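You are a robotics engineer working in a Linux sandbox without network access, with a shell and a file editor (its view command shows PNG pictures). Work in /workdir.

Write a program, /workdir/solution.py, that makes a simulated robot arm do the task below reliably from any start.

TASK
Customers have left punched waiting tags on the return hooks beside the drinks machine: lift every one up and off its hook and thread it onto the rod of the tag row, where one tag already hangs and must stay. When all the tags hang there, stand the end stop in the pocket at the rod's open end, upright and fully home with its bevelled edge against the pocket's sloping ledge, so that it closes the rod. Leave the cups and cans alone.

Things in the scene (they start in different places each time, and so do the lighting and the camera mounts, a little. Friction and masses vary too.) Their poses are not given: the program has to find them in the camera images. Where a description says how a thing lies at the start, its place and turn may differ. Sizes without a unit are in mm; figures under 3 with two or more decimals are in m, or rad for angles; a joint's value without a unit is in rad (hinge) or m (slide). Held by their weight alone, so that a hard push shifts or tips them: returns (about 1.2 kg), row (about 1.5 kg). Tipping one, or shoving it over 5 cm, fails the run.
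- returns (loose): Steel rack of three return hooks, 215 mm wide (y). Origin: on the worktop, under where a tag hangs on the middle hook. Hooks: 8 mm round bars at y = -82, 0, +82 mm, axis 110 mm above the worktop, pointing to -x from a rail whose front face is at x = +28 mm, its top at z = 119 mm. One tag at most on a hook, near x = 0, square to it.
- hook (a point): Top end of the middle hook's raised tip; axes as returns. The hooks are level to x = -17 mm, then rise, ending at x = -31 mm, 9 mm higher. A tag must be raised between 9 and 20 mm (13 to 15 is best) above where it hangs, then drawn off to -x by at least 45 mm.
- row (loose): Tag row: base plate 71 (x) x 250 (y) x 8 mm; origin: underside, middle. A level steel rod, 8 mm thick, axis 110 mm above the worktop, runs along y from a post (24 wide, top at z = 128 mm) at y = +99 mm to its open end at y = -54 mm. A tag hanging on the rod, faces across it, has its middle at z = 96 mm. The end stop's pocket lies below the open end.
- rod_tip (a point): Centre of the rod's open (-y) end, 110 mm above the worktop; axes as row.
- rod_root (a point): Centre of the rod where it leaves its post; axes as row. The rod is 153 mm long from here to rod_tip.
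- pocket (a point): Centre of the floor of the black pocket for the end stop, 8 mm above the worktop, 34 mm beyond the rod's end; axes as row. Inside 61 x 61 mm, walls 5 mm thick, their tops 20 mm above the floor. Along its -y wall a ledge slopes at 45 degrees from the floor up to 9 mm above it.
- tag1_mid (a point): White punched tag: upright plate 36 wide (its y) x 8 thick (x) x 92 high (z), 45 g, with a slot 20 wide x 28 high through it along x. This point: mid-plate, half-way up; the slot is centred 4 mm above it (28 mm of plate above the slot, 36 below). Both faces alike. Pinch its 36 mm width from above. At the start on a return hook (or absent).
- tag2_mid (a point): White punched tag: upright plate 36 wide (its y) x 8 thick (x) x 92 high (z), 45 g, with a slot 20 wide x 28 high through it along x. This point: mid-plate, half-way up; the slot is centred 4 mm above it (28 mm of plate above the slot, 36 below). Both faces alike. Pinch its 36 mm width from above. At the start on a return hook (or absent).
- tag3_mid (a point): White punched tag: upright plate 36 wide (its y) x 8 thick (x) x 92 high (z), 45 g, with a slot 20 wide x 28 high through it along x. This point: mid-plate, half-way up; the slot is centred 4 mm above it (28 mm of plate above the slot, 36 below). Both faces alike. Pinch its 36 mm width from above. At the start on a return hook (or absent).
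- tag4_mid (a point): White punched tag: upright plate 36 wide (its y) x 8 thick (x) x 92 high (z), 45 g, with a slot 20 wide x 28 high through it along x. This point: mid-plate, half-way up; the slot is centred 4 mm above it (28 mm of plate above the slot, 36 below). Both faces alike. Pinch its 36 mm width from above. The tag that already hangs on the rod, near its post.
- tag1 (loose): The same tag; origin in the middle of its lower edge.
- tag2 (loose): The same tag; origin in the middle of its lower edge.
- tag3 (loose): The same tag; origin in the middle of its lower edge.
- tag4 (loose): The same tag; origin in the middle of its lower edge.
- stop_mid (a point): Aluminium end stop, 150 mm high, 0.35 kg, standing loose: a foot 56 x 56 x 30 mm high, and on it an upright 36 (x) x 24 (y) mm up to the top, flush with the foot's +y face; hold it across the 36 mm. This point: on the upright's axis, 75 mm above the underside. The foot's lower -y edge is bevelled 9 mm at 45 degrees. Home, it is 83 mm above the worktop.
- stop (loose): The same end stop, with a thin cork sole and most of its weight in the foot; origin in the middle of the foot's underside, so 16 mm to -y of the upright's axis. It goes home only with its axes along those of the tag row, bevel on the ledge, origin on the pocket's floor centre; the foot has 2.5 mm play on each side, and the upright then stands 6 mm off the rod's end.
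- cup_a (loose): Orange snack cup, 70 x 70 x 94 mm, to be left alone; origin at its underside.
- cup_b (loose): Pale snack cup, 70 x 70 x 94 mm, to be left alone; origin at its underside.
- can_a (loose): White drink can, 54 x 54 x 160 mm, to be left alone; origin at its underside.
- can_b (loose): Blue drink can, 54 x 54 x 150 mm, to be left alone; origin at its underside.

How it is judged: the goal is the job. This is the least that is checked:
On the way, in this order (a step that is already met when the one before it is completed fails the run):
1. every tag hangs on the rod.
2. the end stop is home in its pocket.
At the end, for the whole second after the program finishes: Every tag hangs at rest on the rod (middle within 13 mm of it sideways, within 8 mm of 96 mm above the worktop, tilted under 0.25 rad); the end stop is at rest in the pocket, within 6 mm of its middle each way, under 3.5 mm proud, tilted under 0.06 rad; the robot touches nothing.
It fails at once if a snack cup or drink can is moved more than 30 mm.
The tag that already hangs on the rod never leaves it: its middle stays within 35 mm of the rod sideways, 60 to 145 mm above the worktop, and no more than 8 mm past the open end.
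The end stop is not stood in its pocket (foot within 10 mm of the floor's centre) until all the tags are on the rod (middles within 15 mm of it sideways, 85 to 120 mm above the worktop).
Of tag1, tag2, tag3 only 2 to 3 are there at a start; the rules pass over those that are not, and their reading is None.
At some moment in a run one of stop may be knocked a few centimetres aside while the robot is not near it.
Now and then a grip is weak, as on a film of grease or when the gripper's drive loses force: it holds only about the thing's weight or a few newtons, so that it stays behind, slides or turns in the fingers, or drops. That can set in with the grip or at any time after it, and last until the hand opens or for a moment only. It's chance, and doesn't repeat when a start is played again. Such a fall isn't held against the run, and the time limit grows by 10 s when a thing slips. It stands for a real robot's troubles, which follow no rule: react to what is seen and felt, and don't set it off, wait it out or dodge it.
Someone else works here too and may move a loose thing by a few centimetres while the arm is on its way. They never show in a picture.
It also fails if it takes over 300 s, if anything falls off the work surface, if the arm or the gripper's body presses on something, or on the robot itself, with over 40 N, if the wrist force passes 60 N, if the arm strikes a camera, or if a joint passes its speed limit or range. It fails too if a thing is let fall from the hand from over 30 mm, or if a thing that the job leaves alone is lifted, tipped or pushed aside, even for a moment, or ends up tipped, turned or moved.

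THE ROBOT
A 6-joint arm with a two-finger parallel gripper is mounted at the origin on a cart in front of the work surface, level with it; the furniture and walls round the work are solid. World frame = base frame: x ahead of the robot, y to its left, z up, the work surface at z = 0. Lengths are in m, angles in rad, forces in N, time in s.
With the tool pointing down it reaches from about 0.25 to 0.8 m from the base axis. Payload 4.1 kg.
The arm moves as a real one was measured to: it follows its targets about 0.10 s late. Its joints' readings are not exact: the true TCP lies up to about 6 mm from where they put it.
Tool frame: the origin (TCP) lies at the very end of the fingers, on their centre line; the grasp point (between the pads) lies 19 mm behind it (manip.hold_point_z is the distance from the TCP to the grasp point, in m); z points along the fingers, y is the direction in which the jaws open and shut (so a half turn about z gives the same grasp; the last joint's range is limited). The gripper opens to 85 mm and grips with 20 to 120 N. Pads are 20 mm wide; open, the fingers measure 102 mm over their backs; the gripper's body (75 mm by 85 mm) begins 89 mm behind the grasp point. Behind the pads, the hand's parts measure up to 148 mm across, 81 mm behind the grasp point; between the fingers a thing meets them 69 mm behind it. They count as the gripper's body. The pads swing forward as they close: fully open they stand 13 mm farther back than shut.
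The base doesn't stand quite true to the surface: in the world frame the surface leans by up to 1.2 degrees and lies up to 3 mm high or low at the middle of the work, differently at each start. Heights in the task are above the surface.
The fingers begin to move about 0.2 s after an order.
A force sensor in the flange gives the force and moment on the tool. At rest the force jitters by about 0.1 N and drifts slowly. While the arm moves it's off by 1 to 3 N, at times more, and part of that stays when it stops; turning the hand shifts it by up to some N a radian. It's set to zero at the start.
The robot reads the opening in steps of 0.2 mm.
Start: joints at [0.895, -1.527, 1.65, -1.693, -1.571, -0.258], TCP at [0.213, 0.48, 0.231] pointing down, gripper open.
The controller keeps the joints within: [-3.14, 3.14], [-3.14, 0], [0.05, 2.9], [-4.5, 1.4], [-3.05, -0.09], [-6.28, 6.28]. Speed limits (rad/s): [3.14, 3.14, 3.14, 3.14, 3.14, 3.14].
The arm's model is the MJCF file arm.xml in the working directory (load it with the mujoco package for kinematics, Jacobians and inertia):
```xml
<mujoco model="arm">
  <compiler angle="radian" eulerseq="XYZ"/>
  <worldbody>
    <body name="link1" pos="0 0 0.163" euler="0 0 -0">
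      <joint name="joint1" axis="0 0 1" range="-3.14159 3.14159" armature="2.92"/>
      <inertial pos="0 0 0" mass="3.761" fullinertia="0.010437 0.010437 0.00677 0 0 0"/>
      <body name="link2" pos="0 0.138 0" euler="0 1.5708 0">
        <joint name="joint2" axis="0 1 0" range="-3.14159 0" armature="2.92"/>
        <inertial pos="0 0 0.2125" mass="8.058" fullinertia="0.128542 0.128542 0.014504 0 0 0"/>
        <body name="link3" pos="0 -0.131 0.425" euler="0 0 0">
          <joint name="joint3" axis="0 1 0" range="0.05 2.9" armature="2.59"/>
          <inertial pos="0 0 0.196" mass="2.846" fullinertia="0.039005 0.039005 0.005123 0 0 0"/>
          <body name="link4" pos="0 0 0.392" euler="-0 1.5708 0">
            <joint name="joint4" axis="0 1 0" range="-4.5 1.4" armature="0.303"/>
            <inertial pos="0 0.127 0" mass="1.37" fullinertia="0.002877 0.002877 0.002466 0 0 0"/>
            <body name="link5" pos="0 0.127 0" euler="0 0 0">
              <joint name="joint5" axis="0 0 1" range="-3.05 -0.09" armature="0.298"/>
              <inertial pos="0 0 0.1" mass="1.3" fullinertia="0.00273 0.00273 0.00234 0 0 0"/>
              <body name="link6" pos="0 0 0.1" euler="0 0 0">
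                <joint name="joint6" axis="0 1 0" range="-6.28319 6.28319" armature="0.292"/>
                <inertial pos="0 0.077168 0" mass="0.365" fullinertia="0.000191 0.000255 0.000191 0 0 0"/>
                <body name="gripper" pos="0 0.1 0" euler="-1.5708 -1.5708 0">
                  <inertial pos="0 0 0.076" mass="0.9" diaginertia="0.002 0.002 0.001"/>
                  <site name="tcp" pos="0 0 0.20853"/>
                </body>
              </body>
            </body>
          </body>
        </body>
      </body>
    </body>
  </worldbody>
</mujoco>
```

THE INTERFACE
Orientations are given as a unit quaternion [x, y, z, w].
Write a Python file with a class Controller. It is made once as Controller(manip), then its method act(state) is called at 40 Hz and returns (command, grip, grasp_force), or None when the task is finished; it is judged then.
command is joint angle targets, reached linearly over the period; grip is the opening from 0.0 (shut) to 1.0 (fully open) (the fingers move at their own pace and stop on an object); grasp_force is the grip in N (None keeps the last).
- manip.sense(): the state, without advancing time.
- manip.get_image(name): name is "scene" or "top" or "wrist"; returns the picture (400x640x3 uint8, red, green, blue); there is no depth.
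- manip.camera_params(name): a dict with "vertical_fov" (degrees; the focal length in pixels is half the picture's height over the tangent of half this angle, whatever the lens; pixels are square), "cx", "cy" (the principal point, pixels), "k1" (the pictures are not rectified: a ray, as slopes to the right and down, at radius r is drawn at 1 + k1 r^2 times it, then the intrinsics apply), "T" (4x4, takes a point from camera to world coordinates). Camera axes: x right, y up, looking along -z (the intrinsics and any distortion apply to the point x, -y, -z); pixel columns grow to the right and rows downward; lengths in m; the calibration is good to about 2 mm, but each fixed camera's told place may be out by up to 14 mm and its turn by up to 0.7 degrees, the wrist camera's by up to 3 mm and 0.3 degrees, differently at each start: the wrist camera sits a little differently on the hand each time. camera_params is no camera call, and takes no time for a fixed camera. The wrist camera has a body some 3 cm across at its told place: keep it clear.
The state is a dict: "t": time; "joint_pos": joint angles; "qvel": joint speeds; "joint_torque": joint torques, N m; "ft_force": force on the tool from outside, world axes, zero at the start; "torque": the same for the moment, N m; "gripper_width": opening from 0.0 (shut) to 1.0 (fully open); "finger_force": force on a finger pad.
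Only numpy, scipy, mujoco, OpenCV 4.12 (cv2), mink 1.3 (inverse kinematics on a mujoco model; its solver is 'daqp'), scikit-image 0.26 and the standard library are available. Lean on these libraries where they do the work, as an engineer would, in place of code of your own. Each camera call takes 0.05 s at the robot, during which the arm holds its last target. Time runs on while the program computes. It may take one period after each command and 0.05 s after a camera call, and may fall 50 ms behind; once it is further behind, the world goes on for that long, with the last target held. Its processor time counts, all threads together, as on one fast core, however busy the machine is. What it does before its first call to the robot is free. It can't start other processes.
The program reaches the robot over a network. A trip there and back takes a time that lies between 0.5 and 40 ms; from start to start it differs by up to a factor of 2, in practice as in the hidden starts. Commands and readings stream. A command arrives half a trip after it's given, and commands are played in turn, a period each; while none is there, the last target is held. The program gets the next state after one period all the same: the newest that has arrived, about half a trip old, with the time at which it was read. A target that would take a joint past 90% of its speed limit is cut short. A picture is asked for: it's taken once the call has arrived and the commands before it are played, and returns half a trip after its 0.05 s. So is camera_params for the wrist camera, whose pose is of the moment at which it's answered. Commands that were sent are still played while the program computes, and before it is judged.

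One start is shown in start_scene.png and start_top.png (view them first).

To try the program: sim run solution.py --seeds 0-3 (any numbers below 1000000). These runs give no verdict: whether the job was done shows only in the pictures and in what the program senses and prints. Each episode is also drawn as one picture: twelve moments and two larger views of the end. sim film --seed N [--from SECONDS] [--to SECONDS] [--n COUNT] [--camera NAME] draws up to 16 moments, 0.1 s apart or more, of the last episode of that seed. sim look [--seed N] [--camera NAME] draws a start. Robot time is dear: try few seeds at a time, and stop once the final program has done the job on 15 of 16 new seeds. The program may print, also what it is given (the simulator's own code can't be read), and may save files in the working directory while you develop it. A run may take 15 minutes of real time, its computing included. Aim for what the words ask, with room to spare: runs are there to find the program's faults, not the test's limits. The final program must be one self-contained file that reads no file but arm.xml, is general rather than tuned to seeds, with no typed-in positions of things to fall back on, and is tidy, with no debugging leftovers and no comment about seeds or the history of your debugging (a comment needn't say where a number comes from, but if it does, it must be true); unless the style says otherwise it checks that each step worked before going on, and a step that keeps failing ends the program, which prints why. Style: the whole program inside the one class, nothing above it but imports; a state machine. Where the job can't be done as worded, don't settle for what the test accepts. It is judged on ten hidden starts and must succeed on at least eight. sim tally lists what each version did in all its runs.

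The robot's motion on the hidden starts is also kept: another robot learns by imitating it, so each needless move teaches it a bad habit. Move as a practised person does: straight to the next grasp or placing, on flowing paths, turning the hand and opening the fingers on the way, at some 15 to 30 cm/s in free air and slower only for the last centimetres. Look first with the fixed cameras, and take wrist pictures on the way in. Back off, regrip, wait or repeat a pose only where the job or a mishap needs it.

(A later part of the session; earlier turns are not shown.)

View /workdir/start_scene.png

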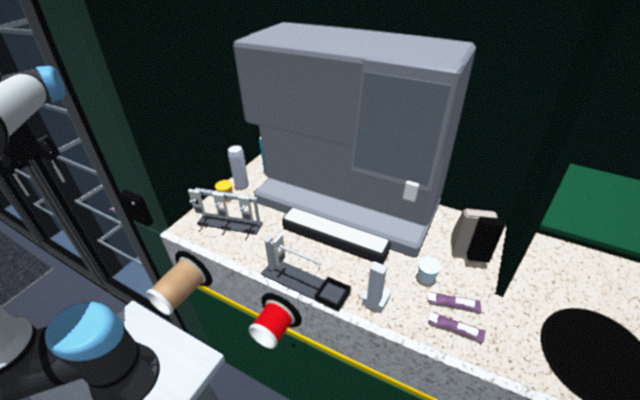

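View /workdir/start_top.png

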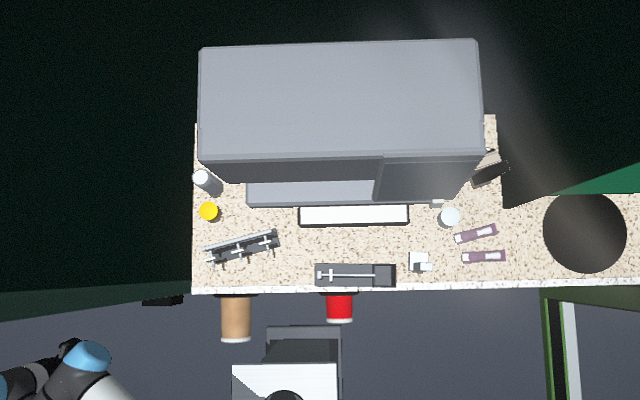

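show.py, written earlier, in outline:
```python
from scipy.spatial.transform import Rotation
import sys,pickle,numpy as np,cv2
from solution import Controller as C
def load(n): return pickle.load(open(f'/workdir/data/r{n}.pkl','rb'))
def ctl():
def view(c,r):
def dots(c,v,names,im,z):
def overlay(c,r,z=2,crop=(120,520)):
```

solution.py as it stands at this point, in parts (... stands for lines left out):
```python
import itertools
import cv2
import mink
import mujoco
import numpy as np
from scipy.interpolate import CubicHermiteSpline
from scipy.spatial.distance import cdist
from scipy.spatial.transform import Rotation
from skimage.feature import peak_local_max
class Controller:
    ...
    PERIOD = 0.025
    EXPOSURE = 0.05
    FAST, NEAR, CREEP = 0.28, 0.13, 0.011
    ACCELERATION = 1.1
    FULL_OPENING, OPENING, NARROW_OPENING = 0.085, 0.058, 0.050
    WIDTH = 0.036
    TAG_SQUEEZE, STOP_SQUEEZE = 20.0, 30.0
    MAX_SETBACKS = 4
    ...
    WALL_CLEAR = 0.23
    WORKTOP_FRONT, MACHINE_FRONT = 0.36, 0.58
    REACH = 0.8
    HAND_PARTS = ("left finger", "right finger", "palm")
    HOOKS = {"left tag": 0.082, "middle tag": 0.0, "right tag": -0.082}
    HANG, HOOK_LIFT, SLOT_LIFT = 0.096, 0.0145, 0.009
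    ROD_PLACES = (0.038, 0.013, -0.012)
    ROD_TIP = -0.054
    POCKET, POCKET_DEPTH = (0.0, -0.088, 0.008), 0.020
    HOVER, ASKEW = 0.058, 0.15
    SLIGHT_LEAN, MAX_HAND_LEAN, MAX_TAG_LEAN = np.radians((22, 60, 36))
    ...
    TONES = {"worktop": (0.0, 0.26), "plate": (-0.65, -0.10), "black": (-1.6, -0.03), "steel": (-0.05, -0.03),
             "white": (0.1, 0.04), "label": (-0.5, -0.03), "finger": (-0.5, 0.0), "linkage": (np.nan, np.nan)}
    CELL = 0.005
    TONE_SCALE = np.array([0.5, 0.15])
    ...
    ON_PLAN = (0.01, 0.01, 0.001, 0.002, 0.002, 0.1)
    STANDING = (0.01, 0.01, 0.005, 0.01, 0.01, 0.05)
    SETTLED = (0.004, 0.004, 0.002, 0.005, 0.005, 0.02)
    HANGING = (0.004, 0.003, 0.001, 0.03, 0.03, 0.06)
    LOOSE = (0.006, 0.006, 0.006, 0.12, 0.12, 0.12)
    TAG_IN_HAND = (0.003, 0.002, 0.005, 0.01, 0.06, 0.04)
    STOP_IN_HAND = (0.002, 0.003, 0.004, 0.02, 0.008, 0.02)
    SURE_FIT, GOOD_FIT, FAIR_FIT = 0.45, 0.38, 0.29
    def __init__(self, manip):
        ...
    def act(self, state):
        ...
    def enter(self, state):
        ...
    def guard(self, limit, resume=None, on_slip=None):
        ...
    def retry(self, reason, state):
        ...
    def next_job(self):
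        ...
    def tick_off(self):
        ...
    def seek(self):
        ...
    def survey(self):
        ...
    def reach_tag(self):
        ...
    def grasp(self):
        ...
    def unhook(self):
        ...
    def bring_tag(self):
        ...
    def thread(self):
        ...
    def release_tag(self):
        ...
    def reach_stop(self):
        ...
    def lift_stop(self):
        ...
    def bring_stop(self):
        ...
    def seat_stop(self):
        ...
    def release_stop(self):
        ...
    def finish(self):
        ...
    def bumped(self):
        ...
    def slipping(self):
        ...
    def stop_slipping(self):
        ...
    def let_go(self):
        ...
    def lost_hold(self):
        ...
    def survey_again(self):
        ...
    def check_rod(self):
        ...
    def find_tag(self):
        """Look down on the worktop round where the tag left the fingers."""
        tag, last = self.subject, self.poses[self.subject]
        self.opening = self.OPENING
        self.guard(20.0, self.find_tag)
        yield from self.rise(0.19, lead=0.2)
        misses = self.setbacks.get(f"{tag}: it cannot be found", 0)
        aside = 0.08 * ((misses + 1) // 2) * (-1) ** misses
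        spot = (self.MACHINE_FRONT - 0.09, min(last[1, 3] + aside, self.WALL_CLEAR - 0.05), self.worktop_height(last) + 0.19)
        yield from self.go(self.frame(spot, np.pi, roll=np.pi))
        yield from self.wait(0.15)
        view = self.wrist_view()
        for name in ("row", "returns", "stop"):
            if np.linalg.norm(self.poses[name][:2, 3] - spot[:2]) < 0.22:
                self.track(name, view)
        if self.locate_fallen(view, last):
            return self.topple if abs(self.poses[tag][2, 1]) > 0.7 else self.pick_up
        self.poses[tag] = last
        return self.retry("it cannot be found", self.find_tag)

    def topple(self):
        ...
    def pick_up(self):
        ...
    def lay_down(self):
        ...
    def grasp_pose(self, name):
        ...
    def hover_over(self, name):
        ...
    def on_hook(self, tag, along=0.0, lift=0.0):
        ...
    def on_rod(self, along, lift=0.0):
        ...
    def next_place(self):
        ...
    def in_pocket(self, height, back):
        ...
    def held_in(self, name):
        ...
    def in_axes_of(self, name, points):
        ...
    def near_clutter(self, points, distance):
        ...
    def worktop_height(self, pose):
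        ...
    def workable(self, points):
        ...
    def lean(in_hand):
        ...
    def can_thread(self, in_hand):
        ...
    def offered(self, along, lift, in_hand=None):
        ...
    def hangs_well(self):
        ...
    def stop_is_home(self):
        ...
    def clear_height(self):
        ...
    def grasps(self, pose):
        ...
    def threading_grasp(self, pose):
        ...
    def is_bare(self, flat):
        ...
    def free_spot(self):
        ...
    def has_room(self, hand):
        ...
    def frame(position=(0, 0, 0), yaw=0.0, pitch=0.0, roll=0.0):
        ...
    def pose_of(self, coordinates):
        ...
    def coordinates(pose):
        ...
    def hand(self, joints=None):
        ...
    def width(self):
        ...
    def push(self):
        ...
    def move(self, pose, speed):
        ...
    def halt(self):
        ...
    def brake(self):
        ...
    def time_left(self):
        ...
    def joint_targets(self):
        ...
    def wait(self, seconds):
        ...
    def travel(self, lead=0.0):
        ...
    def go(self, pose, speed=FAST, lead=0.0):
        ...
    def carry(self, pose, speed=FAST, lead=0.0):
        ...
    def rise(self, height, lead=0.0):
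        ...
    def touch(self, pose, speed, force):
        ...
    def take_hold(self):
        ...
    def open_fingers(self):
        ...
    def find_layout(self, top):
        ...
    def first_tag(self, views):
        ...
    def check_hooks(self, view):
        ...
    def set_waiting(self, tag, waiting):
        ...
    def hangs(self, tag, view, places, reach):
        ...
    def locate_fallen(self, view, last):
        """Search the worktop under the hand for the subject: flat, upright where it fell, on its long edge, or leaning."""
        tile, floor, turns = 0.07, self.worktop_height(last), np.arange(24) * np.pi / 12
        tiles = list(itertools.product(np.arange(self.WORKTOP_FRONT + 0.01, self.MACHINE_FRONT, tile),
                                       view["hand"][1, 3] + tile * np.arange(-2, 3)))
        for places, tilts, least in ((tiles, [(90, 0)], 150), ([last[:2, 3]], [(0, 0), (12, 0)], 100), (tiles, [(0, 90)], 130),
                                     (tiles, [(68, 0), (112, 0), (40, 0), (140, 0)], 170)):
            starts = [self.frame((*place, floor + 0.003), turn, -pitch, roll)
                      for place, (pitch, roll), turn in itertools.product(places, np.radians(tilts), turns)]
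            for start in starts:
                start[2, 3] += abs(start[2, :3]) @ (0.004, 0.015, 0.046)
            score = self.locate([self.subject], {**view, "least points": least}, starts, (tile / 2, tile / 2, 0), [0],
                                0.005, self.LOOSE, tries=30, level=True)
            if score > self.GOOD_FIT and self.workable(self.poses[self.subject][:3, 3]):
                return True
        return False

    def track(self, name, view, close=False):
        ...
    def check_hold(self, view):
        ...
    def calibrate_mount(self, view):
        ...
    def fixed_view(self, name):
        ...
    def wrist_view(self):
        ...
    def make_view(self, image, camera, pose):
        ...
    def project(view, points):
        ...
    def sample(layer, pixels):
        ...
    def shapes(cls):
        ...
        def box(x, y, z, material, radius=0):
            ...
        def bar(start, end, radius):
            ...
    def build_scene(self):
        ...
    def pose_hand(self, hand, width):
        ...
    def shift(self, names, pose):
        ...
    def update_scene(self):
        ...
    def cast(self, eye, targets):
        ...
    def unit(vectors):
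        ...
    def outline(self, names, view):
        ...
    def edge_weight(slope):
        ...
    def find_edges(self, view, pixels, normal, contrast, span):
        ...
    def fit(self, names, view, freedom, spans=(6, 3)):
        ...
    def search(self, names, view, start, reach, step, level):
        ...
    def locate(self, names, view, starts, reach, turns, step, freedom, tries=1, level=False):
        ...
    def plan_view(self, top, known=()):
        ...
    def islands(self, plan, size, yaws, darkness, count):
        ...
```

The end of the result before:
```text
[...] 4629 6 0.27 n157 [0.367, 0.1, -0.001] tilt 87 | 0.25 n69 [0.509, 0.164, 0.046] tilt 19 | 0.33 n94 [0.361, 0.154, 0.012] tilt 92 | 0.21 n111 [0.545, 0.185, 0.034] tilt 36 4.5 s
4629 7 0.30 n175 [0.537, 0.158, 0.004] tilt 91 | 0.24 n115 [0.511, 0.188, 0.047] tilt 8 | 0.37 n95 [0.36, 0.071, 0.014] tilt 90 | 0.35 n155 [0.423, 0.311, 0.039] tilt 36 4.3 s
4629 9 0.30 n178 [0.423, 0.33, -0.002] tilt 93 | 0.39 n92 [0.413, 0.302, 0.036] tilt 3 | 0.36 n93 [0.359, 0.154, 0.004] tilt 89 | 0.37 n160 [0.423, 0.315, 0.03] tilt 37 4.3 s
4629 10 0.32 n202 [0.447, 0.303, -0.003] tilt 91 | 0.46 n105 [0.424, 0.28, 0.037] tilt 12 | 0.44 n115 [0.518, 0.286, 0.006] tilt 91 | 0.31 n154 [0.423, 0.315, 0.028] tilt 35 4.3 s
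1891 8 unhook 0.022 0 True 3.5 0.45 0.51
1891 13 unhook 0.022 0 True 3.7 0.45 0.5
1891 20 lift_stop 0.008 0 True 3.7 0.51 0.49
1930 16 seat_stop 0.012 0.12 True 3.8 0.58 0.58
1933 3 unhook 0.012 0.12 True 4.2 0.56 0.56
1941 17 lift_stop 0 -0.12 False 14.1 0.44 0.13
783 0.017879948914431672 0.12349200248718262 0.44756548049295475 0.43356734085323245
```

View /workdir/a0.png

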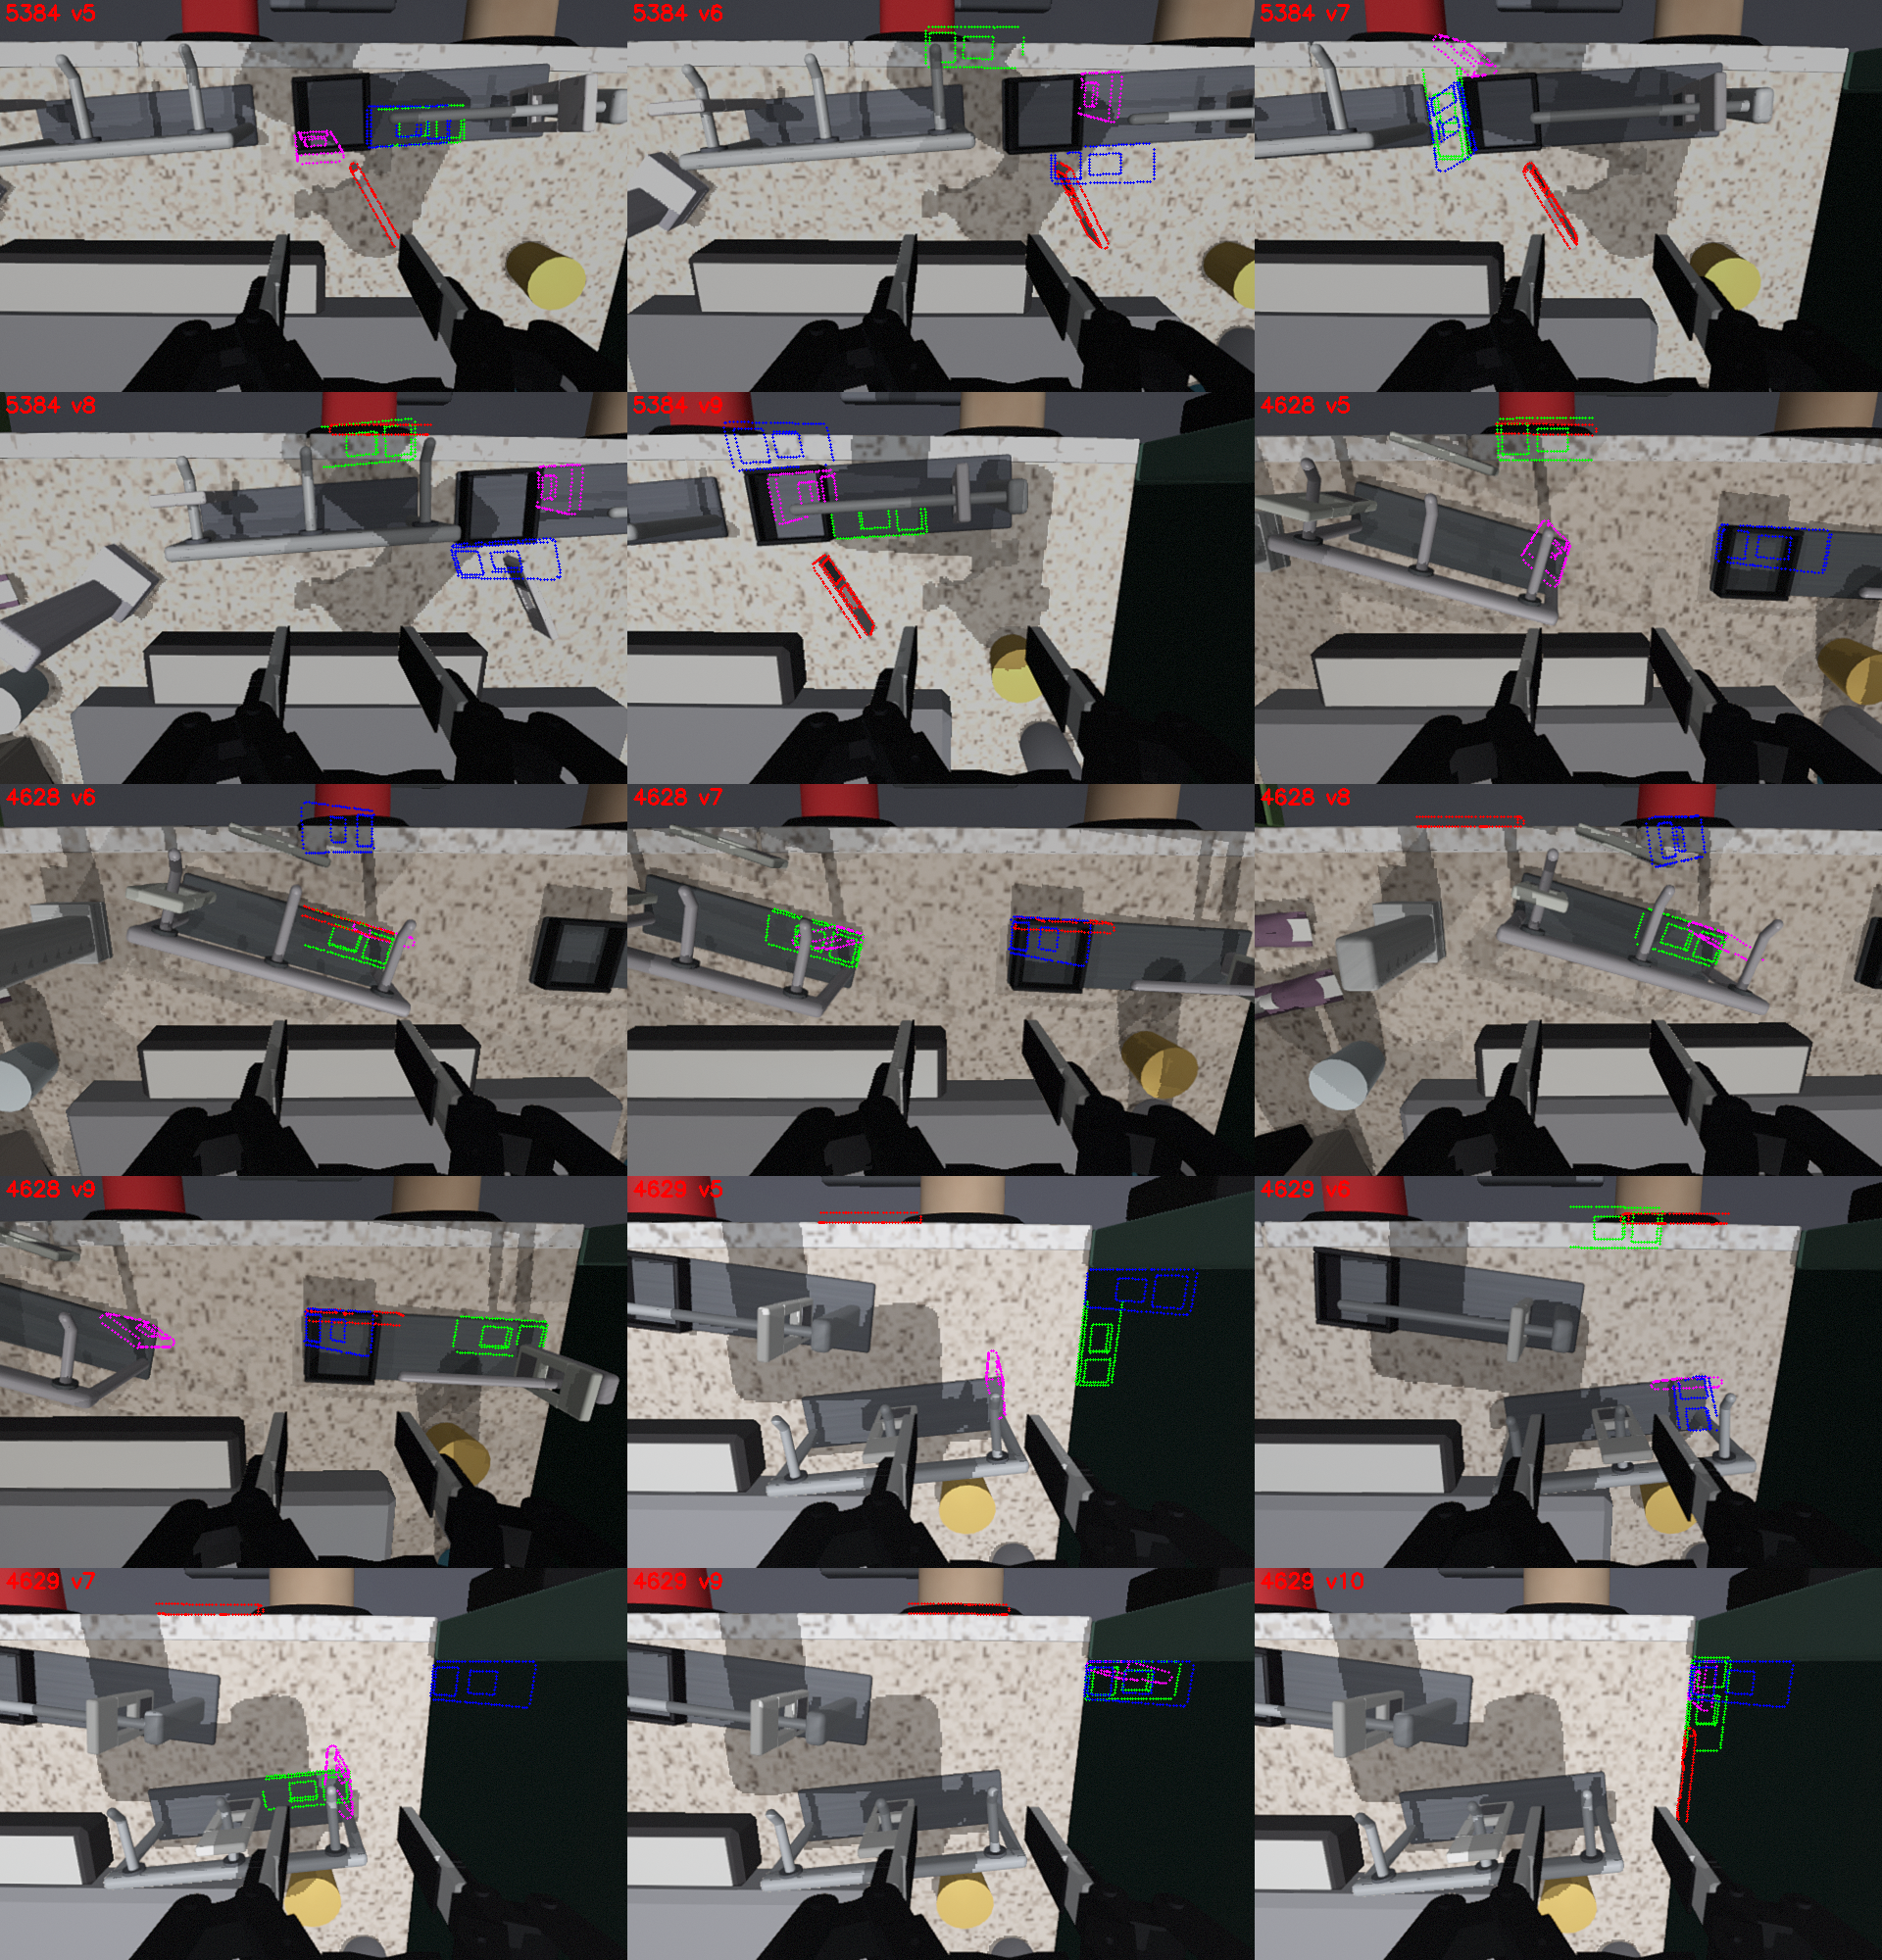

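```bash
cd /workdir && sed -i 's/(tiles, \[(0, 90)\], 130)/(tiles, [(0, 90)], 165)/; s/spot = (self.MACHINE_FRONT - 0.09, min(last/spot = (self.MACHINE_FRONT - 0.09 - 0.04 * (misses % 2), min(last/' solution.py && cat > t21.py <<'E'
from show import *
import time
c=ctl()
for n,i in ((5380,18),(4630,9),(5211,8)):
    D=load(n); r=D['views'][i]; v0=D['views'][0]; c.poses={}; c.riders={}; c.held=None; c.setbacks={}; c.ruled_out=None
    c.find_layout(view(c,v0))
    c.poses=dict(r['fits'][-1][1]); c.subject=c.held=r['subject']; H=view(c,r)['hand']; c.in_hand=np.linalg.inv(H)@c.poses[c.held]; c.hand=lambda:H
    c.threaded=[k for k in r['riders']['row'] if k in c.HOOKS]
    t=time.time(); print(n,c.can_thread(c.in_hand)); f=c.free_spot(); print(None if f is None else (f[:3,3],f[:3,2]),time.time()-t)
    for k in (i-3,i-2,i-1):
        P=D['views'][k]['fits'][-1][1][c.held]; t=time.time(); g=c.threading_grasp(P); print('  ',k,g and (np.degrees(c.lean(np.linalg.inv(g[0])@g[1])).round(),(np.linalg.inv(g[1])@g[0])[:3,3].round(3)),round(time.time()-t,2))
E
python3 t21.py
```

```text
5380 False
(array([0.41, 0.01, 0.  ]), array([-0., -1.,  0.])) 0.06666350364685059
   15 (np.float64(60.0), array([0.  , 0.  , 0.03])) 0.02
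   16 None 0.03
   17 None 0.03
4630 False
(array([ 0.52, -0.02,  0.  ]), array([0., 1., 0.])) 0.07817292213439941
   6 None 0.03
   7 None 0.03
   8 None 0.03
5211 False
(array([ 0.51, -0.04,  0.  ]), array([-0., -1.,  0.])) 0.02201247215270996
   5 None 0.03
   6 None 0.03
   7 None 0.03
```

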